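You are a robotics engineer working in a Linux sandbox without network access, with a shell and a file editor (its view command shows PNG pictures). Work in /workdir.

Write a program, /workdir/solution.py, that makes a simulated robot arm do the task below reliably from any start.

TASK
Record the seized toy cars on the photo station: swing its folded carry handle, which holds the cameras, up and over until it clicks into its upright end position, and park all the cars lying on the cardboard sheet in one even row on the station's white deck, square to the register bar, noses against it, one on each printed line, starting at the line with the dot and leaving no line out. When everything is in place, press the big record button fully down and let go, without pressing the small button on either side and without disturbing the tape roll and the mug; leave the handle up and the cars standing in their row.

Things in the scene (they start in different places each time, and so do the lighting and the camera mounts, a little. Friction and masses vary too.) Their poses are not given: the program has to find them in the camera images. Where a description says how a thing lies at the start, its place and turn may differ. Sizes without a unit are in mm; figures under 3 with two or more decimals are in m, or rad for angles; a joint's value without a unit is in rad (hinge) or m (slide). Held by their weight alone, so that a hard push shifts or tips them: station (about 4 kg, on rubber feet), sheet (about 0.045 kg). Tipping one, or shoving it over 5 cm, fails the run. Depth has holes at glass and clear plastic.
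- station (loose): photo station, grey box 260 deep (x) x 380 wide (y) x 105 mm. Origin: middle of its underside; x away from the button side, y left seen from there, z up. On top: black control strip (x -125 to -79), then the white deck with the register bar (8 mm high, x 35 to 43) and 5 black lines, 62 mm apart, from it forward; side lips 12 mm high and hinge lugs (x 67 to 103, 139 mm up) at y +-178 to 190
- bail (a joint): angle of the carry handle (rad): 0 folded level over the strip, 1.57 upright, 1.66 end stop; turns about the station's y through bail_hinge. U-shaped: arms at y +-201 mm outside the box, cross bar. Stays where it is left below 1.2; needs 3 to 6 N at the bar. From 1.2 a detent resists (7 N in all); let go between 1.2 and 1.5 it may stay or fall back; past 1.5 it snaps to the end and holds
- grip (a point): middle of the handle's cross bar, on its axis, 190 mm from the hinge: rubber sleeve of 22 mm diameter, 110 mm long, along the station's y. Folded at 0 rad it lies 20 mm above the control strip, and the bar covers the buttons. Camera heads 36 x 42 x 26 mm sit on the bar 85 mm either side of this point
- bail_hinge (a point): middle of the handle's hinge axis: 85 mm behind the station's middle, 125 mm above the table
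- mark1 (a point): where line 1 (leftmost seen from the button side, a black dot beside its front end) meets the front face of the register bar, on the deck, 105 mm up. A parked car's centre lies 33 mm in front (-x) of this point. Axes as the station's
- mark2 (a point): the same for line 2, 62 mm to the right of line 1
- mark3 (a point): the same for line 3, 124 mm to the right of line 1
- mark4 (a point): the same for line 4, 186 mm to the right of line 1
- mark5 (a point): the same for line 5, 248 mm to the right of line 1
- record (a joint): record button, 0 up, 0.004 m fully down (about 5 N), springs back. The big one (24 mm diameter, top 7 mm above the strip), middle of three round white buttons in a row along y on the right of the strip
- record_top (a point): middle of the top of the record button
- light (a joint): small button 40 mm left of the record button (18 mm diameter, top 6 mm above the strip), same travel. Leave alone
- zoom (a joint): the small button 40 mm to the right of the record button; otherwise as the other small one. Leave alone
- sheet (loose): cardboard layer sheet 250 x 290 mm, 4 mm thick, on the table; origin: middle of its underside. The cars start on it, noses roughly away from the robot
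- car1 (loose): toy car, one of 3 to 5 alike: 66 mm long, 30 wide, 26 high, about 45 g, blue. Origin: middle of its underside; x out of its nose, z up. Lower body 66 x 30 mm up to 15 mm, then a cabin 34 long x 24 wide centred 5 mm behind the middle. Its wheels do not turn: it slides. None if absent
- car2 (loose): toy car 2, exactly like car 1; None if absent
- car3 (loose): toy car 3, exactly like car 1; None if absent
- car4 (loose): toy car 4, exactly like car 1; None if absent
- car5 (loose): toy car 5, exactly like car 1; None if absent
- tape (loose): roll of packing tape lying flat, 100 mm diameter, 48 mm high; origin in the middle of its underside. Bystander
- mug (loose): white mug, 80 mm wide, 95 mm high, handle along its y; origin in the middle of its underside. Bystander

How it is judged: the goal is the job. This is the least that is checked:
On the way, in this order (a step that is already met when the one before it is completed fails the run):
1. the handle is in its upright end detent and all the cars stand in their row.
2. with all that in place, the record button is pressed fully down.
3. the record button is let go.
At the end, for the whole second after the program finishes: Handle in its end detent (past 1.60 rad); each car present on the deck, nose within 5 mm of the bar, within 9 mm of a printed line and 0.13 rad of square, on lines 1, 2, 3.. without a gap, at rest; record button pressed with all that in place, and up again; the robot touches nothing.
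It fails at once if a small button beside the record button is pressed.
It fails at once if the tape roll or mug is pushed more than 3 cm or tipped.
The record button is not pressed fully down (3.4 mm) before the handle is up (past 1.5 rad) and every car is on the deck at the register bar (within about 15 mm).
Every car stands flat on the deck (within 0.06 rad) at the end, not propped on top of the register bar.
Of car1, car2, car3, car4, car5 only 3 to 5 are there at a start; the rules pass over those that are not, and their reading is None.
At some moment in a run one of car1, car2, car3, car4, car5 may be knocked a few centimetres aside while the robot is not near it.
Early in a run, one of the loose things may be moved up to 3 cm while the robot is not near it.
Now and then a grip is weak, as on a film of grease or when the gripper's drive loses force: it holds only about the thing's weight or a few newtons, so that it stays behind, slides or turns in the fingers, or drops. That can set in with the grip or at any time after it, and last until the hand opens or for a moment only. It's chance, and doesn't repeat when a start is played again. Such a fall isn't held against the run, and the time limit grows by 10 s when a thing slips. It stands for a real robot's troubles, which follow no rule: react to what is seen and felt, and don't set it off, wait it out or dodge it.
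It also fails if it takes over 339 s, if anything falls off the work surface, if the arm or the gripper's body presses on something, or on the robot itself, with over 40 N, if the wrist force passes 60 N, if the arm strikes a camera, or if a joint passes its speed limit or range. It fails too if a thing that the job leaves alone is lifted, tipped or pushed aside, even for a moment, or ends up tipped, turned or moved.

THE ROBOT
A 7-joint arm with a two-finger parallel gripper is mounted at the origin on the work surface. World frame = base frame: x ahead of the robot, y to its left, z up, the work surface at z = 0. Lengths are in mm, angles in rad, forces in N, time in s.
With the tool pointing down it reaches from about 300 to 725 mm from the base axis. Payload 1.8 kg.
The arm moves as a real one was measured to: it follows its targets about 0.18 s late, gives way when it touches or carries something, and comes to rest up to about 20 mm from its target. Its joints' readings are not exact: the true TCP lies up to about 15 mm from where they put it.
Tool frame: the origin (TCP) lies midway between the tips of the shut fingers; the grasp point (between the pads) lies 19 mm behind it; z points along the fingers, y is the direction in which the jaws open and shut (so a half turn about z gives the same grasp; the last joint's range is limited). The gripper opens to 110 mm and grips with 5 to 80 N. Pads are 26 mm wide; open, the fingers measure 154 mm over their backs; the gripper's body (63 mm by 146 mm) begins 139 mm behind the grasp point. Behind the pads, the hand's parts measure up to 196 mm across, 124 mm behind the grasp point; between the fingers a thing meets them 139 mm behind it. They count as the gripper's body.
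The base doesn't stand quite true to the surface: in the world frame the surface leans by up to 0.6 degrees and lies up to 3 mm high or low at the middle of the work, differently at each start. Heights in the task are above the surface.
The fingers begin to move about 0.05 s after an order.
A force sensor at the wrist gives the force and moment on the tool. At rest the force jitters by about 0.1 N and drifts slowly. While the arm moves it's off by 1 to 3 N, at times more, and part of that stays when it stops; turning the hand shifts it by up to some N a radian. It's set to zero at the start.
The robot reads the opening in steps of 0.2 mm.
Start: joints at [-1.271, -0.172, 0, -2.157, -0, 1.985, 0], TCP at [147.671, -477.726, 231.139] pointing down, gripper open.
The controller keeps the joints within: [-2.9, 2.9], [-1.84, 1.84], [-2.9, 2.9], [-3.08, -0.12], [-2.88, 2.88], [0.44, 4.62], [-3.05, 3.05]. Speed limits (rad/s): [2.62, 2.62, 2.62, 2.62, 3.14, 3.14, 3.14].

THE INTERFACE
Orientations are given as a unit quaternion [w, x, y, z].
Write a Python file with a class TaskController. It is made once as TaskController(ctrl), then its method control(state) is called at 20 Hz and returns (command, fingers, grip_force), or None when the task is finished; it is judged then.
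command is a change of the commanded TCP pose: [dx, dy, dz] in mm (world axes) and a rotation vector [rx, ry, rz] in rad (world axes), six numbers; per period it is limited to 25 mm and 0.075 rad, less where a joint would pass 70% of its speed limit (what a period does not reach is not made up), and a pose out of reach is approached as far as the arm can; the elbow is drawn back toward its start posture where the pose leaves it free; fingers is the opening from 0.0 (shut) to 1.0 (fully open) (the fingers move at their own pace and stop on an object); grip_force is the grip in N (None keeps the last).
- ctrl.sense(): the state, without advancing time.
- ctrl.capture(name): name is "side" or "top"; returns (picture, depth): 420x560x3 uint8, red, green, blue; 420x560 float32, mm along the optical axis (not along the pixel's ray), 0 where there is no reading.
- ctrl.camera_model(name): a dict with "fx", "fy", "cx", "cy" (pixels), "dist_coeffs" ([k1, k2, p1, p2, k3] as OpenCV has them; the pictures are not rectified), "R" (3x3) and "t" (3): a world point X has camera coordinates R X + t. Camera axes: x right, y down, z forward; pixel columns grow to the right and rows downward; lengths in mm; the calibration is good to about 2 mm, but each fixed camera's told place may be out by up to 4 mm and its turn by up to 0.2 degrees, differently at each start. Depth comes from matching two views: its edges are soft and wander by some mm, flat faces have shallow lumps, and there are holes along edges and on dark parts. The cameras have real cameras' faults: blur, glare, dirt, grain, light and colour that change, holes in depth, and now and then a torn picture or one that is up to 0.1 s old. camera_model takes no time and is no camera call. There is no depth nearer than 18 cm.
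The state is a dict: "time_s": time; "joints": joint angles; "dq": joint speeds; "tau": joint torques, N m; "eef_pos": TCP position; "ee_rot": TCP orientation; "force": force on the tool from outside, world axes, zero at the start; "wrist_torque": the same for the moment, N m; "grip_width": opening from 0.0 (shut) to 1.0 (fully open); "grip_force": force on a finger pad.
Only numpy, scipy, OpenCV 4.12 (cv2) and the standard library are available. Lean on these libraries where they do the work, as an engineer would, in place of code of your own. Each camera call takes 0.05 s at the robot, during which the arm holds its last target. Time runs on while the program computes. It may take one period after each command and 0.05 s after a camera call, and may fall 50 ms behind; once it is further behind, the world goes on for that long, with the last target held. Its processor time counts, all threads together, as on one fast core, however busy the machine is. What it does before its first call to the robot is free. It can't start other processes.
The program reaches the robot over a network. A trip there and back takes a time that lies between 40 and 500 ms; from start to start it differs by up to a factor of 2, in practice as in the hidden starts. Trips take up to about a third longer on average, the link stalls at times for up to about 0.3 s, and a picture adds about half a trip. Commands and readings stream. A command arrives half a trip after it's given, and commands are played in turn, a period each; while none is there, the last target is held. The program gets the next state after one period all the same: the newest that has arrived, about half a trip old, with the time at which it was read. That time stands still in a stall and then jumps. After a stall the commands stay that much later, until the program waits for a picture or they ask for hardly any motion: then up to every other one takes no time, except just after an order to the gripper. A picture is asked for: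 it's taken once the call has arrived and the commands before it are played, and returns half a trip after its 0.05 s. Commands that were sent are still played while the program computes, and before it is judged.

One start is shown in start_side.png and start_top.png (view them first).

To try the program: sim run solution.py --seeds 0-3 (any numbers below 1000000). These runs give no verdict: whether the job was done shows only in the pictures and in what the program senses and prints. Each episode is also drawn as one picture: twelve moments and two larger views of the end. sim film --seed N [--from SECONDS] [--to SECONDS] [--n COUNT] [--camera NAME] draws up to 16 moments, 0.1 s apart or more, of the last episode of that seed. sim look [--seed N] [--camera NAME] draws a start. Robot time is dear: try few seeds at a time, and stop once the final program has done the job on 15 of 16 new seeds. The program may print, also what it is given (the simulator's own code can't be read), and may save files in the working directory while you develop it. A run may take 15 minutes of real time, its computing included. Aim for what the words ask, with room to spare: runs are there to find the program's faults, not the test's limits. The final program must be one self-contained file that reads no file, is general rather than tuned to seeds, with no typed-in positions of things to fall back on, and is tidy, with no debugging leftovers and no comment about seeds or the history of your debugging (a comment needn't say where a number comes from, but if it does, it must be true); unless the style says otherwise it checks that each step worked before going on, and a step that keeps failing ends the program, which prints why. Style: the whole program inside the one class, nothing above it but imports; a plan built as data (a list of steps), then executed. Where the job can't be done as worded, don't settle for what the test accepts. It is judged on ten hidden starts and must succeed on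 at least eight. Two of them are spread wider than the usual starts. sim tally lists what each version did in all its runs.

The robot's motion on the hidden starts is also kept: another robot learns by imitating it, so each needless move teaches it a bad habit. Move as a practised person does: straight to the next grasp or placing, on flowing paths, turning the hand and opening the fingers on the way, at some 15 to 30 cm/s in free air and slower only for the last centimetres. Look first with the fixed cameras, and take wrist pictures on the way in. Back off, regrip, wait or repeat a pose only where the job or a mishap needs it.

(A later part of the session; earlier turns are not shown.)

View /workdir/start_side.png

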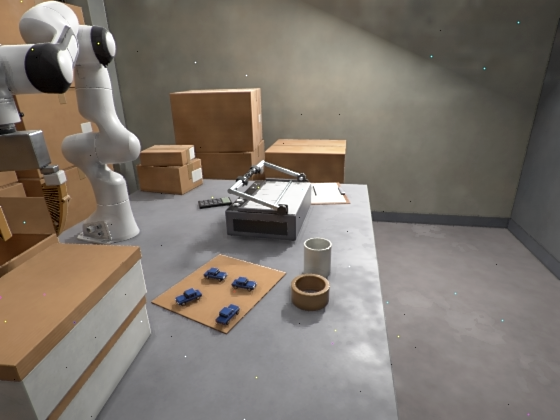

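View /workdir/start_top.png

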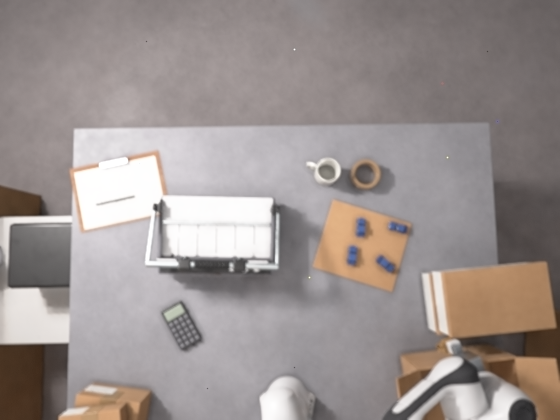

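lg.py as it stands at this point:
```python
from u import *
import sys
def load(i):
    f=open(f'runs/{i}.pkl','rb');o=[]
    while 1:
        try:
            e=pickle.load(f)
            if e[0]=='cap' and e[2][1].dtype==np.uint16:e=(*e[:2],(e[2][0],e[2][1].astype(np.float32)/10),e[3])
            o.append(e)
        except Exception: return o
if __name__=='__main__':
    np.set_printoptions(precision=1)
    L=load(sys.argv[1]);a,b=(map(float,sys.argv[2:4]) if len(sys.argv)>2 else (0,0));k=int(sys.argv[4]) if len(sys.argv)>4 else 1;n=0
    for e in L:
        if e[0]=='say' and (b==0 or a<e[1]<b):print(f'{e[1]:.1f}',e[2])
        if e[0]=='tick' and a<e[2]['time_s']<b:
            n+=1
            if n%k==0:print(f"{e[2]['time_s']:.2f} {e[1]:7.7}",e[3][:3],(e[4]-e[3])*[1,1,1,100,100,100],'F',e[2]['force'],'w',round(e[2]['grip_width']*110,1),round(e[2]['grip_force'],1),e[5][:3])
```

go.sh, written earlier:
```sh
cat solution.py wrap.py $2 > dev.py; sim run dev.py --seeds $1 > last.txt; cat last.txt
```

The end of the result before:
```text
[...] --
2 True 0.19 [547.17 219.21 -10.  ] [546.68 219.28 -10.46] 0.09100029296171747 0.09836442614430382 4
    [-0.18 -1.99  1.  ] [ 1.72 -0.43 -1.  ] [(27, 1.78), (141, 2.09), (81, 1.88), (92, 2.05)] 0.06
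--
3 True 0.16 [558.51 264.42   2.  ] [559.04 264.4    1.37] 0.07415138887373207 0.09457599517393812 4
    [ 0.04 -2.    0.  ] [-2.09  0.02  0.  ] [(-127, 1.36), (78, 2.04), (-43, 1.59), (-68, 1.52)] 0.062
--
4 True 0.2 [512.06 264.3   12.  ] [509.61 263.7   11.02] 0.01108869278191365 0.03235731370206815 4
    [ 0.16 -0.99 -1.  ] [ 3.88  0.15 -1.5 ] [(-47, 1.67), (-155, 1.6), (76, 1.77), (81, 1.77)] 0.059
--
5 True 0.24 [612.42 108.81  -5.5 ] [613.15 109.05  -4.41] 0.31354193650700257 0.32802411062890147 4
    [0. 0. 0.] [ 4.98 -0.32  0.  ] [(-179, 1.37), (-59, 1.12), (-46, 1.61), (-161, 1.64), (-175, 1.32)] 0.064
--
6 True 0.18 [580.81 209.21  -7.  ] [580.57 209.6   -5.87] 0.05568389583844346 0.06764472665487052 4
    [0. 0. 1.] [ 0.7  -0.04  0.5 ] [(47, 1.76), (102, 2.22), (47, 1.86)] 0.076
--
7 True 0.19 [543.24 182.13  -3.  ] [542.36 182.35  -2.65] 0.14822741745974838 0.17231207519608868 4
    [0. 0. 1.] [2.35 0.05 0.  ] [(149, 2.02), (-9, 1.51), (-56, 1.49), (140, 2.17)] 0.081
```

```bash
cd /workdir; sh go.sh 0-3; for i in $(grep -oP 'ID \K\d+' last.txt); do echo == $i; python3 lg.py $i | cut -c1-260; done
```

```text
seed 0: ran (65.89 s, 0.51 s of it while the program computed)
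  peaks (forces smoothed over 0.04 s; joint_speed as a share of its limit): {'wrist_N': 14.92, 'joint_speed': 0.55}
  printed:
    ID 26519
    Done: handle up, 5 cars parked, record pressed.
seed 1: ran (62.44 s, 0.54 s of it while the program computed)
  peaks (forces smoothed over 0.04 s; joint_speed as a share of its limit): {'wrist_N': 16.83, 'joint_speed': 0.43}
  printed:
    ID 66484
    46.1 s, park a car on line 4: the fingers closed to 1 mm, not on the car.
    Done: handle up, 4 cars parked, record pressed.
seed 2: ran (52.57 s, 0.42 s of it while the program computed)
  peaks (forces smoothed over 0.04 s; joint_speed as a share of its limit): {'wrist_N': 14.23, 'joint_speed': 0.35}
  printed:
    ID 35107
    Done: handle up, 3 cars parked, record pressed.
seed 3: ran (56.84 s, 0.5 s of it while the program computed)
  peaks (forces smoothed over 0.04 s; joint_speed as a share of its limit): {'wrist_N': 14.61, 'joint_speed': 0.35}
  printed:
    ID 41325
    Done: handle up, 4 cars parked, record pressed.
seed 0 drawn, picture: /workdir/pics/film_16_0.png
seed 1 drawn, picture: /workdir/pics/film_16_1.png
seed 2 drawn, picture: /workdir/pics/film_16_2.png
seed 3 drawn, picture: /workdir/pics/film_16_3.png
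4 run
== 26519
0.6 survey [554.6 246.6 -12. ] 0.15337420858791814 lag 6 [580.8 -97.2 303.7]n1.5 [ 579.6 -194.4  141.2]n2.2 [470.4 -47.5   7.7]n1.7 [ 472.3 -142.8  163.1]n1.8 [ 470.5 -263.8  352.2]n1.7
5.3 sight [-3.7  8.8 -2.3 -0.7  0.8 -1.4] [ 2.   1.6  2.2 -0.6 16.1 -5.3  3.8  1.4  4.1 -0.8] [554.6 246.6 -12. ]
7.4 closed 19.2 25.000012256205082 [ 0.1  0.3 -0.6  0.   0.  -0.1] [ 0.7  0.1 -0.3]
11.4 look [554.6 246.6 -12. ] 1.63 None bias [0. 0.] [581.1 -97.  304.7]n2.7 [ 579.9 -194.6  141.2]n3.8 [469.7 -46.8   6.6]n2.5 [ 472.4 -143.   162.9]n2.9 [ 470.5 -263.8  352.2]n2.9
11.4 pick [581.1 -97.    8.5 -55.    0.    0. ] (0, 0, 0) 54 True 18.0
15.0 sight [ 0.1  3.  -1.2  0.1  1.1 -0.4] [  3.1   1.4   5.   -1.9  21.5 -14.9   2.6   4.9   2.9  -0.7] [554.6 246.6 -12. ]
16.8 look [553.5 246.6 -12. ] 1.63 [-105.  -95.] bias [0. 0.] [ 470.5 -263.8  352.2]n3.7 [581.1 -97.  304.7]n2.7 [ 579.9 -194.6  141.2]n3.8 [469.7 -46.8   6.6]n2.5 [ 472.4 -143.   162.9]n2.9
16.9 closed 27.6 24.99634377658367 [-2.1  0.8  1.2  0.1  0.   0.2] [-0.9  0.4  3.3]
21.3 feel [ 1.  -0.1  0. ] True [ -0.2 122.5 111.3] [-3.3  0.2  0.3] 27.6
21.3 feel [ 0  0 -1] True [ -0.1 122.5 111.3] [-4.5  0.1  1.3] 27.6
21.8 look [553.4 246.8 -11.7] 1.63 [-105.  -95.] bias [0. 0.] [ 580.1 -194.2  141. ]n4.8 [468.6 -47.1   6.4]n2.9 [ 472.1 -142.8  163.2]n3.6 [ 470.7 -263.4  353.3]n4.2
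21.8 pick [468.6 -47.1   8.5   6.3   0.    0. ] (0, 0, 0) 54 True 34.5
25.6 look [553.4 246.8 -11.7] 1.63 [-105.  -94.] bias [ 0.  -1.4] L1[ 0.2 -1.6 -0.8]n3.0 [ 579.5 -194.5  141. ]n5.5 [ 470.7 -263.3  353.3]n4.3 [468.6 -47.1   6.4]n2.9 [ 472.1 -142.8  163.2]n3.6
25.7 closed 27.6 24.969077333807945 [-1.7 -0.   0.9 -0.2 -0.   0.3] [-1.  -0.3  1.8]
29.8 feel [ 1.  -0.1  0. ] True [ -1.6  63.1 111.4] [-3.9 -0.1  1.9] 27.6
29.8 feel [ 0  0 -1] True [ -1.6  63.1 111.4] [-3.9 -0.1  1.9] 27.6
30.5 look [553.4 246.8 -11.7] 1.63 [-105.  -94.] bias [ 0.  -1.4] [ 579.7 -194.2  141.4]n6.0 [ 473.  -142.9  163.4]n4.3 [ 470.7 -263.6  353.3]n4.7 L1[ 0.2 -1.6 -0.8]n3.0
30.5 pick [ 470.7 -263.6    8.5   -6.7    0.     0. ] (0, 0, 0) 54 True 21.7
34.7 look [553.4 246.7 -12. ] 1.63 [-105.  -95.] bias [ 0.  -0.3] L1[ 0.1 -2.1  2.3]n3.2 L2[-0.5  2.2 -0.7]n2.6 [ 579.4 -195.   140.9]n6.3 [ 473.  -142.9  163.4]n4.3 [ 470.7 -263.6  353.3]n4.7
34.8 closed 27.6 25.000618435442448 [-1.6  1.1  0.  -0.4 -0.3  0.4] [-1.4  0.5  4.1]
39.0 feel [ 1.  -0.1  0. ] True [ -0.6  -1.6 109.6] [-4.1 -0.1  2.6] 27.6
39.0 feel [ 0  0 -1] True [ -0.6  -1.6 109.6] [-4.1 -0.1  2.6] 27.6
39.5 look [553.4 246.7 -12. ] 1.63 [-105.  -95.] bias [ 0.  -0.3] [ 579.7 -194.3  141.2]n6.5 [ 472.4 -143.   162.9]n4.7 L1[ 0.1 -2.1  2.3]n3.2 L2[-0.5  2.2 -0.7]n2.6
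39.5 pick [ 579.7 -194.3    8.5  140.4    0.     0. ] (0, 0, 0) 54 True 64.3
43.5 look [553.4 246.6 -12. ] 1.63 [-105.  -95.] bias [ 0.  -1.6] L1[-0.1 -1.9  1.8]n3.4 L2[-0.   1.8 -0.8]n2.5 L3[ 0.8 -2.8 -1.8]n4.1 [ 579.7 -194.3  141.2]n6.5 [ 472.4 -143.   162.9]n4.7
43.7 closed 27.6 24.99378092586994 [-2.9  0.8 -0.   0.  -0.4 -0.1] [-0.7 -0.6  4. ]
48.1 feel [ 1.  -0.1 -0. ] True [  8.6 -61.  109.1] [-4.1  0.3  1.7] 27.1
48.1 feel [ 0  0 -1] True [  8.6 -61.  109.1] [-4.1  0.3  1.7] 27.1
48.5 look [553.4 246.6 -12. ] 1.63 [-105.  -95.] bias [ 0.  -1.6] L1[ 0.5 -2.   2.8]n3.3 [ 398.3 -132.7  167.5]n1.5 L2[-0.   1.8 -0.8]n2.5 L3[ 0.8 -2.8 -1.8]n4.1
48.5 pick [ 398.3 -132.7    8.5  -12.4    0.     0. ] (3.141592653589793, 0, 0) 54 True 50.0
52.2 look [553.1 246.7 -12. ] 1.63 [-105.  -95.] bias [ 0.  -1.8] L1[ 1.  -2.2  1.5]n3.4 L2[ 0.3  1.7 -1.5]n2.3 L3[ 0.8 -3.3 -1.7]n3.7 L4[ 1.1 -0.3  2.5]n6.1 [ 398.3 -132.7  167.5]n1.5
52.3 closed 27.1 24.998780451714993 [-1.6 -0.3 -1.  -0.1 -0.3  0. ] [-0.6 -0.3 -0.4]
57.3 feel [ 1.  -0.1  0. ] True [   8.4 -120.3  109.3] [-2.7 -0.3  2.2] 27.1
57.3 feel [ 0  0 -1] True [   8.4 -120.3  109.3] [-2.7 -0.3  2.2] 27.1
57.8 look [553.1 246.7 -12. ] 1.63 [-105.  -95.] bias [ 0.  -1.8] L1[ 0.7 -1.9  1.7]n3.5 L2[-0.   1.6 -1. ]n2.2 L3[ 0.8 -3.3 -1.7]n3.7 L4[ 1.1 -0.3  2.5]n6.1
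59.9 look [553.2 246.7 -12. ] 1.63 [-105.  -95.] bias [ 0. -0.] L1[ 0.6 -2.2  3.7]n3.5 L2[ 0.2  1.7 -0.7]n2.2 L3[ 0.9 -3.3 -2. ]n3.4 L4[ 1.2 -0.5  1.4]n5.8 L5[1.4 3.6 2.6]n2.1
62.1 feel [ 0  0 -1] True [-103.4  -93.2  108.1] [-1.1 -1.6  8.8] 6.0
64.5 look [553.2 246.7 -12. ] 1.63 [-105.  -95.] bias [ 0. -0.] L1[ 0.5 -2.1  3. ]n3.6 L2[ 0.1  1.6 -1.7]n2.1 L3[ 1.  -3.2 -2.4]n3.2 L4[ 1.2 -0.5  1.4]n5.6 L5[1.4 3.6 2.6]n2.6
== 66484
0.4 survey [512.1 264.3  12. ] 0.01108869278191365 lag 4 [ 610.3 -152.1  312.1]n1.6 [ 558.4 -276.7 -156.3]n1.6 [ 498.  -150.4   75.6]n1.8 [ 467.6 -256.7   81.3]n1.8
4.9 sight [-11.4  13.6  -1.5   0.5   1.7  -0.8] [ 7.1 -0.1  6.7 -0.5 23.4 -0.9 -3.9 -4.8  3.2 -0.9] [512.1 264.3  12. ]
7.0 closed 19.2 25.001013834663517 [ 4.   0.8 -0.6  0.   0.2  1. ] [ 1.7  0.7 -0. ]
10.8 look [512.1 264.3  12. ] 1.6 None bias [0. 0.] [ 610.3 -152.1  312.1]n2.8 [ 558.6 -276.5 -155.8]n2.7 [ 497.9 -150.7   75.2]n3.1 [ 467.8 -256.9   81.9]n3.1
10.8 pick [ 610.3 -152.1    8.5  -47.7    0.     0. ] (0, 0, 0) 54 True 61.2
14.3 sight [-8.5  1.6 -2.6  0.   1.4 -1.6] [  3.1   4.4   3.2  -6.2  18.2 -11.2  -8.4  -4.2   8.9   2.5] [512.1 264.3  12. ]
16.0 look [514.9 264.6  10.5] 1.6 [-106.  -95.] bias [0. 0.] [ 467.9 -256.8   81.8]n3.7 [ 610.3 -152.1  312.1]n2.8 [ 558.6 -276.5 -155.8]n2.7 [ 497.9 -150.7   75.2]n3.1
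16.1 closed 27.6 24.99856799840927 [-1.9  0.8  1.1  0.1  0.   0.1] [-0.6  0.5  3.2]
20.6 feel [1.  0.1 0. ] True [  0.1 122.6 109. ] [-4.1 -0.8  2.8] 27.6
20.6 feel [ 0  0 -1] True [  0.1 122.6 109. ] [-4.1 -0.8  2.8] 27.6
21.0 look [514.9 264.7  10.5] 1.6 [-106.  -96.] bias [0. 0.] [ 558.7 -276.7 -155.8]n3.3 [ 498.  -150.1   76.7]n3.9 [ 467.7 -257.3   82.8]n4.5
21.0 pick [ 498.  -150.1    8.5   76.3    0.     0. ] (0, 0, 0) 54 True 66.7
25.1 look [514.9 264.6  10.5] 1.6 [-106.  -96.] bias [ 0.  -2.5] L1[-0.1 -3.  -1.7]n3.9 [ 558.7 -276.7 -155.8]n3.3 [ 498.  -150.1   76.7]n3.9 [ 467.7 -257.3   82.8]n4.5
25.2 closed 27.6 25.000221133232117 [-2.3  0.6  0.6 -0.3 -0.5  0.3] [-1.1  1.   4.5]
29.2 feel [1.  0.1 0. ] True [ -0.5  62.7 109.7] [-2.8  0.2  0.3] 27.6
29.2 feel [ 0  0 -1] True [ -0.4  62.7 109.4] [-3.9 -0.2  2.3] 27.6
29.6 look [514.9 264.6  10.5] 1.6 [-106.  -96.] bias [ 0.  -2.5] [ 558.4 -276.8 -156. ]n3.9 [ 467.9 -257.2   82.5]n5.0 L1[-0.1 -3.  -1.7]n3.9
29.6 pick [ 467.9 -257.2    8.5   82.     0.     0. ] (0, 0, 0) 54 True 17.6
33.7 look [514.9 264.5  10.5] 1.6 [-106.  -95.] bias [ 0.  -2.8] L2[-0.6 -0.7 -1.6]n4.3 L1[-0.2 -2.8 -1.6]n4.4 [ 558.4 -276.8 -156. ]n3.9 [ 467.9 -257.2   82.5]n5.0
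33.8 closed 27.6 24.998785089701414 [-1.9  1.   0.3 -0.  -0.4  0.1] [-1.   1.3  4.4]
38.0 feel [ 1.   0.1 -0. ] True [ -0.1   1.  109.4] [-3.   0.2  0.4] 27.6
38.0 feel [ 0  0 -1] True [ -0.1   1.  108.9] [-3.8 -0.2  2.3] 27.6
38.4 look [514.9 264.5  10.5] 1.6 [-106.  -95.] bias [ 0.  -2.8] [ 558.5 -276.7 -156.1]n4.3 L2[-0.6 -0.7 -1.6]n4.3 L1[-0.2 -2.8 -1.6]n4.4
38.4 pick [ 558.5 -276.7    8.5 -155.3    0.     0. ] (0, 0, 0) 54 True 19.1
42.5 look [514.9 264.4  10.5] 1.6 [-106.  -95.] bias [ 0.  -3.1] L3[ 0.2 -0.6  0.6]n5.2 L2[-0.7 -0.5 -0.4]n4.7 L1[-0.2 -2.8 -1.7]n4.8 [ 558.5 -276.7 -156.1]n4.3
42.6 closed 1.2 0.0 [-1.9  0.7 -0.5  0.1 -0.1 -0.3] [-0.6  0.1  0.5]
46.1 look [514.9 264.4  10.5] 1.6 [-106.  -95.] bias [ 0.  -3.1] [ 516.5 -216.7 -153.7]n1.5 L3[ 0.4 -0.7 -0.2]n5.2 L2[-0.5 -0.5  0.7]n5.0 L1[-0.2 -2.7 -1.6]n5.1
46.1 pick [ 516.5 -216.7    8.5 -152.9    0.     0. ] (0, 0, 0) 54 True 18.6
49.5 look [514.9 264.4  10.5] 1.6 [-106.  -95.] bias [ 0.  -3.1] L3[ 0.2 -0.6  0.6]n5.3 L2[-0.6 -0.6 -0.7]n5.1 L1[-0.1 -2.9 -2. ]n5.3 [ 516.5 -216.7 -153.7]n1.5
49.5 closed 27.6 24.979665130376816 [-1.4  0.1 -0.3 -0.1 -0.5 -0.2] [-0.5 -0.1  0.6]
53.9 feel [1.  0.1 0. ] True [  1.6 -59.4 108.3] [-4.1 -0.2  1.9] 27.6
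53.9 feel [ 0  0 -1] True [  1.6 -59.4 108.3] [-4.1 -0.2  1.9] 27.6
54.3 look [514.9 264.4  10.5] 1.6 [-106.  -95.] bias [ 0.  -3.1] L1[ 0.1 -2.8 -2.8]n5.5 L3[ 0.2 -0.6  0.6]n5.3 L2[-0.6 -0.6 -0.7]n5.1
56.2 look [515.1 264.4  10.5] 1.6 [-106.  -95.] bias [ 0.  -2.2] L4[0.6 1.9 1.1]n2.6 L3[-0.  -0.5  0.6]n5.4 L2[-0.7 -0.2  2.2]n5.2 L1[-0.2 -2.7 -1. ]n5.6
59.0 feel [ 0  0 -1] True [-104.1  -92.   107.8] [-1.9 -0.3  8.6] 6.0
61.1 look [515.  264.3  10.5] 1.6 [-106.  -95.] bias [ 0.  -2.2] L4[0.5 2.1 3. ]n3.5 L3[-0.1 -0.5  0.8]n5.7 L2[-0.7 -0.4 -0.5]n5.4 L1[-0.2 -2.7 -2. ]n5.6
== 35107
0.5 survey [526.7 283.1 -10. ] 0.1882163717243624 lag 5 [ 502.4 -185.1 -169.8]n1.6 [ 487.  -268.3  154.7]n1.8 [ 463.2 -111.2  313.7]n2.0
5.2 sight [-3.8  7.5  0.2 -0.2  0.6 -1.2] [ 2.4  0.8  2.5  0.6 13.1 -5.8  0.6  1.   3.4  0.8] [526.7 283.1 -10. ]
7.2 closed 19.2 24.9992860481143 [ 1.   0.1 -0.9  0.2  0.   0.2] [ 0.7 -0.2 -0. ]
10.9 look [526.7 283.1 -10. ] 1.63 None bias [0. 0.] [ 501.8 -184.9 -169.5]n3.0 [ 487.1 -267.6  153.5]n2.6 [ 461.6 -110.2  314.4]n3.2
10.9 pick [ 461.6 -110.2    8.5  -45.4    0.     0. ] (0, 0, 0) 54 True 23.1
14.3 sight [ 0.4  1.6  0.7 -0.1  0.6  0. ] [  2.9  -0.8   3.4  -0.6  17.6 -11.   -0.5   3.1   3.    1.7] [526.7 283.1 -10. ]
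16.0 look [527.8 282.8 -10.5] 1.62 [-106.  -95.] bias [0. 0.] [ 501.8 -184.9 -169.5]n3.0 [ 487.1 -267.6  153.5]n2.6 [ 461.6 -110.2  314.4]n3.2
16.1 closed 27.6 25.0002720952034 [-0.9  0.9  0.7 -0.2  0.1  0.2] [-0.7  0.2  3.7]
20.3 feel [ 1.  -0.1  0. ] True [ -1.3 122.2 112.4] [-3.1 -0.2  1.6] 27.6
20.3 feel [ 0  0 -1] True [ -1.3 122.2 112.4] [-3.1 -0.2  1.6] 27.6
20.7 look [527.5 282.8 -10.2] 1.62 [-106.  -94.] bias [0. 0.] [ 501.5 -184.7 -169.2]n4.0 [ 488.3 -268.4  155.2]n3.2
20.7 pick [ 501.5 -184.7    8.5 -168.3    0.     0. ] (0, 0, 0) 54 True 26.8
25.0 look [527.7 282.8 -10.5] 1.62 [-106.  -95.] bias [ 0.  -6.1] L1[-1.6 -7.3 -3. ]n4.3 [ 501.5 -184.7 -169.2]n4.0 [ 488.3 -268.4  155.2]n3.2
25.1 closed 27.6 24.99968782067299 [-2.4  0.8  0.9 -0.2 -0.3 -0.5] [-1.2  0.3  4.3]
29.5 feel [ 1.  -0.1  0. ] True [  6.6  66.6 111.8] [-2.8 -0.   1.9] 27.6
29.5 feel [ 0  0 -1] True [  6.6  66.6 111.8] [-2.8 -0.   1.9] 27.6
29.9 look [527.7 282.8 -10.5] 1.62 [-106.  -95.] bias [ 0.  -6.1] [ 488.2 -268.2  155.9]n3.6 L1[-1.6 -7.3 -3. ]n4.3
29.9 pick [542.1 398.5 113.6  -7.7 -17.1   0. ] (0, -0.3, 0) 40 True 7.3
32.0 look [527.4 283.  -10. ] 1.61 [-107.  -95.] bias [ 0.  -6.1] [ 487.8 -268.   155.1]n4.5 L1[-0.7 -7.5 -3.5]n4.3 L2[ 0.6 -0.2 -0.5]n4.0
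32.1 closed 27.6 24.986463859677315 [-3.  -2.3 -0.8 -0.3 -0.3  0.2] [-0.2  0.3  0.3]
34.2 feel [ 1.  -0.1  0. ] True [  1.8 132.1 116.2] [-3.   0.1  0.4] 27.6
34.4 feel [ 0  0 -1] True [  1.9 133.1 113. ] [-7.5 -1.1  6.5] 27.6
34.8 look [527.5 283.2  -9.7] 1.62 [-107.  -95.] bias [ 0.  -6.1] L2[ 0.3  0.  -6.7]n3.8 [ 488. -268.  156.]n5.1
34.8 pick [ 488.  -268.     8.5  -23.9    0.     0. ] (3.141592653589793, 0, 0) 54 True 50.0
39.4 look [527.7 283.  -10. ] 1.62 [-106.  -94.] bias [ 0.  -4.8] L1[-0.4  2.7  3.5]n4.9 L2[-1.  -0.4 -2.1]n4.5 [ 488. -268.  156.]n5.1
39.5 closed 27.6 24.99986182898283 [-0.2  2.5  0.7  0.1  0.2  0.2] [-0.1  0.1  1.3]
44.5 feel [ 1.  -0.1  0. ] True [  4.1   4.  111.4] [-3.3  0.1  1.5] 27.6
44.5 feel [ 0  0 -1] True [  4.1   4.  111.4] [-3.3  0.1  1.5] 27.6
44.9 look [527.7 283.  -10. ] 1.62 [-106.  -94.] bias [ 0.  -4.8] L1[-0.4  2.7  3.5]n4.9 L2[-1.  -0.4 -2.1]n4.5
47.0 look [527.7 282.8 -10.2] 1.62 [-106.  -94.] bias [ 0.  -4.9] L1[ 0.2  3.2 -1.3]n5.0 L2[-1.4 -0.2 -2.2]n4.7 L3[-0.6 -0.3 -2.8]n5.4
49.1 feel [ 0  0 -1] True [-104.9  -88.1  108.2] [-2.4 -1.3  8.6] 6.0
51.2 look [527.7 282.8 -10.2] 1.62 [-106.  -94.] bias [ 0.  -4.9] L1[-0.7  2.9 -1.4]n5.3 L2[-1.2 -0.2 -1.8]n4.9 L3[-0.5 -0.1 -3.4]n5.6
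== 41325
0.4 survey [558.5 264.4   2. ] 0.07415138887373207 lag 5 [ 613.  -376.4  231.4]n1.4 [ 593.1 -258.4   79.1]n2.1 [ 512.8 -215.8  317.3]n1.6 [ 510.4 -379.8  291.3]n1.5
5.0 sight [-4.3  4.6 -2.9 -0.2  0.8 -0.6] [ 1.8  0.9  1.8 -1.5 11.7  0.9 -0.7 -1.5  0.7 -1.8] [558.5 264.4   2. ]
7.0 closed 19.2 25.00000884756446 [ 1.9  0.3 -1.1  0.2  0.1  0.4] [ 0.8  0.5 -0.4]
10.8 look [558.5 264.4   2. ] 1.61 None bias [0. 0.] [ 612.9 -376.4  231.8]n2.2 [ 593.6 -258.1   78.5]n3.5 [ 513.1 -215.5  318.4]n2.5 [ 510.8 -379.2  292.4]n2.7
10.8 pick [ 513.1 -215.5    8.5  -41.4    0.     0. ] (0, 0, 0) 54 True 46.2
14.4 sight [ 0.9  2.3 -1.3 -0.1  0.8  0. ] [ 2.8  1.6  3.4 -1.6 14.8 -6.3  0.4  1.2 -0.1 -2. ] [558.5 264.4   2. ]
16.1 look [555.9 264.6   2. ] 1.62 [-104.  -95.] bias [0. 0.] [ 613.1 -376.5  231.6]n2.9 [ 593.6 -258.1   78.5]n3.5 [ 513.1 -215.5  318.4]n2.5 [ 510.8 -379.2  292.4]n2.7
16.2 closed 27.6 25.000038407742977 [-1.3  1.2  1.   0.  -0.   0.2] [-0.9  0.5  3.7]
20.8 feel [ 1.  0. -0.] True [  3.7 122.3 112.3] [-2.9 -0.6  1.6] 27.6
20.8 feel [ 0  0 -1] True [  3.7 122.3 112.3] [-2.9 -0.6  1.6] 27.6
21.1 look [555.6 264.3   2. ] 1.63 [-104.  -94.] bias [0. 0.] [ 613.2 -376.2  232.1]n3.4 [ 593.2 -258.3   78.1]n4.5 [ 510.3 -379.   292.3]n3.5
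21.1 pick [ 593.2 -258.3    8.5   77.7    0.     0. ] (0, 0, 0) 54 True 62.5
25.6 look [555.7 264.4   2. ] 1.63 [-104.  -94.] bias [ 0.  -3.1] L1[ 1.5 -3.7 -2.8]n3.2 [ 613.2 -376.2  232.1]n3.4 [ 593.2 -258.3   78.1]n4.5 [ 510.3 -379.   292.3]n3.5
25.7 closed 27.6 24.999664463102818 [-2.   1.5  0.9  0.  -0.6  0.3] [-0.7  0.3  3.1]
30.3 feel [1. 0. 0.] True [  8.2  63.3 112. ] [-3.  -0.7  1.8] 27.6
30.3 feel [ 0  0 -1] True [  8.2  63.3 112. ] [-3.  -0.7  1.8] 27.6
30.7 look [555.7 264.4   2. ] 1.62 [-104.  -94.] bias [ 0.  -3.1] [ 613.  -376.3  231.6]n3.8 [ 510.8 -378.8  292.4]n4.0 L1[ 1.5 -3.7 -2.8]n3.2
30.7 pick [ 510.8 -378.8    8.5  -67.3    0.     0. ] (0, 0, 0) 54 True 34.2
35.3 look [555.9 264.3   2. ] 1.62 [-104.  -94.] bias [ 0.  -3.2] L1[ 1.6 -4.  -1.2]n3.7 L2[ 1.1 -0.2 -3.8]n4.7 [ 613.  -376.3  231.6]n3.8 [ 510.8 -378.8  292.4]n4.0
35.4 closed 27.6 24.992463290691376 [-1.5  0.6  0.3  0.3  0.1  0.2] [-0.3  0.6  2.6]
40.1 feel [ 1.  0. -0.] True [  3.7   1.8 110.7] [-3.1 -0.5  1.1] 27.6
40.1 feel [ 0  0 -1] True [  3.7   1.8 110.7] [-3.1 -0.5  1.1] 27.6
40.5 look [555.9 264.3   2. ] 1.62 [-104.  -94.] bias [ 0.  -3.2] [ 587.1 -303.3  232.4]n1.6 L1[ 1.6 -4.  -1.2]n3.7 L2[ 1.1 -0.2 -3.8]n4.7
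40.5 pick [ 587.1 -303.3    8.5 -126.9    0.     0. ] (0, 0, 0) 54 True 19.5
44.6 look [556.1 264.4   2. ] 1.62 [-105.  -94.] bias [ 0.  -3.3] L1[ 1.2 -4.8 -0.5]n4.1 L2[ 0.8 -1.1 -3.3]n4.9 L3[ 0.9 -0.1 -3.1]n4.1 [ 587.1 -303.3  232.4]n1.6
44.7 closed 27.9 24.964773551328108 [-2.1  0.6  0.2  0.   0.1 -0.2] [-0.4  0.2  2.5]
49.0 feel [1. 0. 0.] True [  9.9 -59.5 110.3] [-3.   0.   1.3] 27.9
49.0 feel [ 0  0 -1] True [  9.9 -59.5 110.3] [-3.   0.   1.3] 27.9
49.4 look [556.1 264.4   2. ] 1.62 [-105.  -94.] bias [ 0.  -3.3] L1[ 2.  -4.8 -1.3]n4.3 L2[ 0.8 -1.1 -3.3]n4.9 L3[ 0.9 -0.1 -3.1]n4.1
51.4 look [556.6 264.7   2.8] 1.62 [-105.  -94.] bias [ 0.  -3.2] L1[ 1.7 -5.2 -0.1]n4.4 L2[ 0.5 -1.6 -2.6]n5.1 L3[ 0.9 -0.7 -5. ]n4.3 L4[-0.   0.1 -1.4]n2.4
53.4 feel [ 0  0 -1] True [-103.   -89.1  110.1] [-2.2 -0.4  8.7] 6.0
55.5 look [556.3 264.6   2.5] 1.62 [-105.  -94.] bias [ 0.  -3.2] L1[ 1.8 -5.  -0.4]n4.5 L2[ 0.6 -1.5 -2.4]n5.3 L3[ 1.1 -0.6 -4.7]n4.4 L4[ 0.4  0.3 -1.1]n3.0
```

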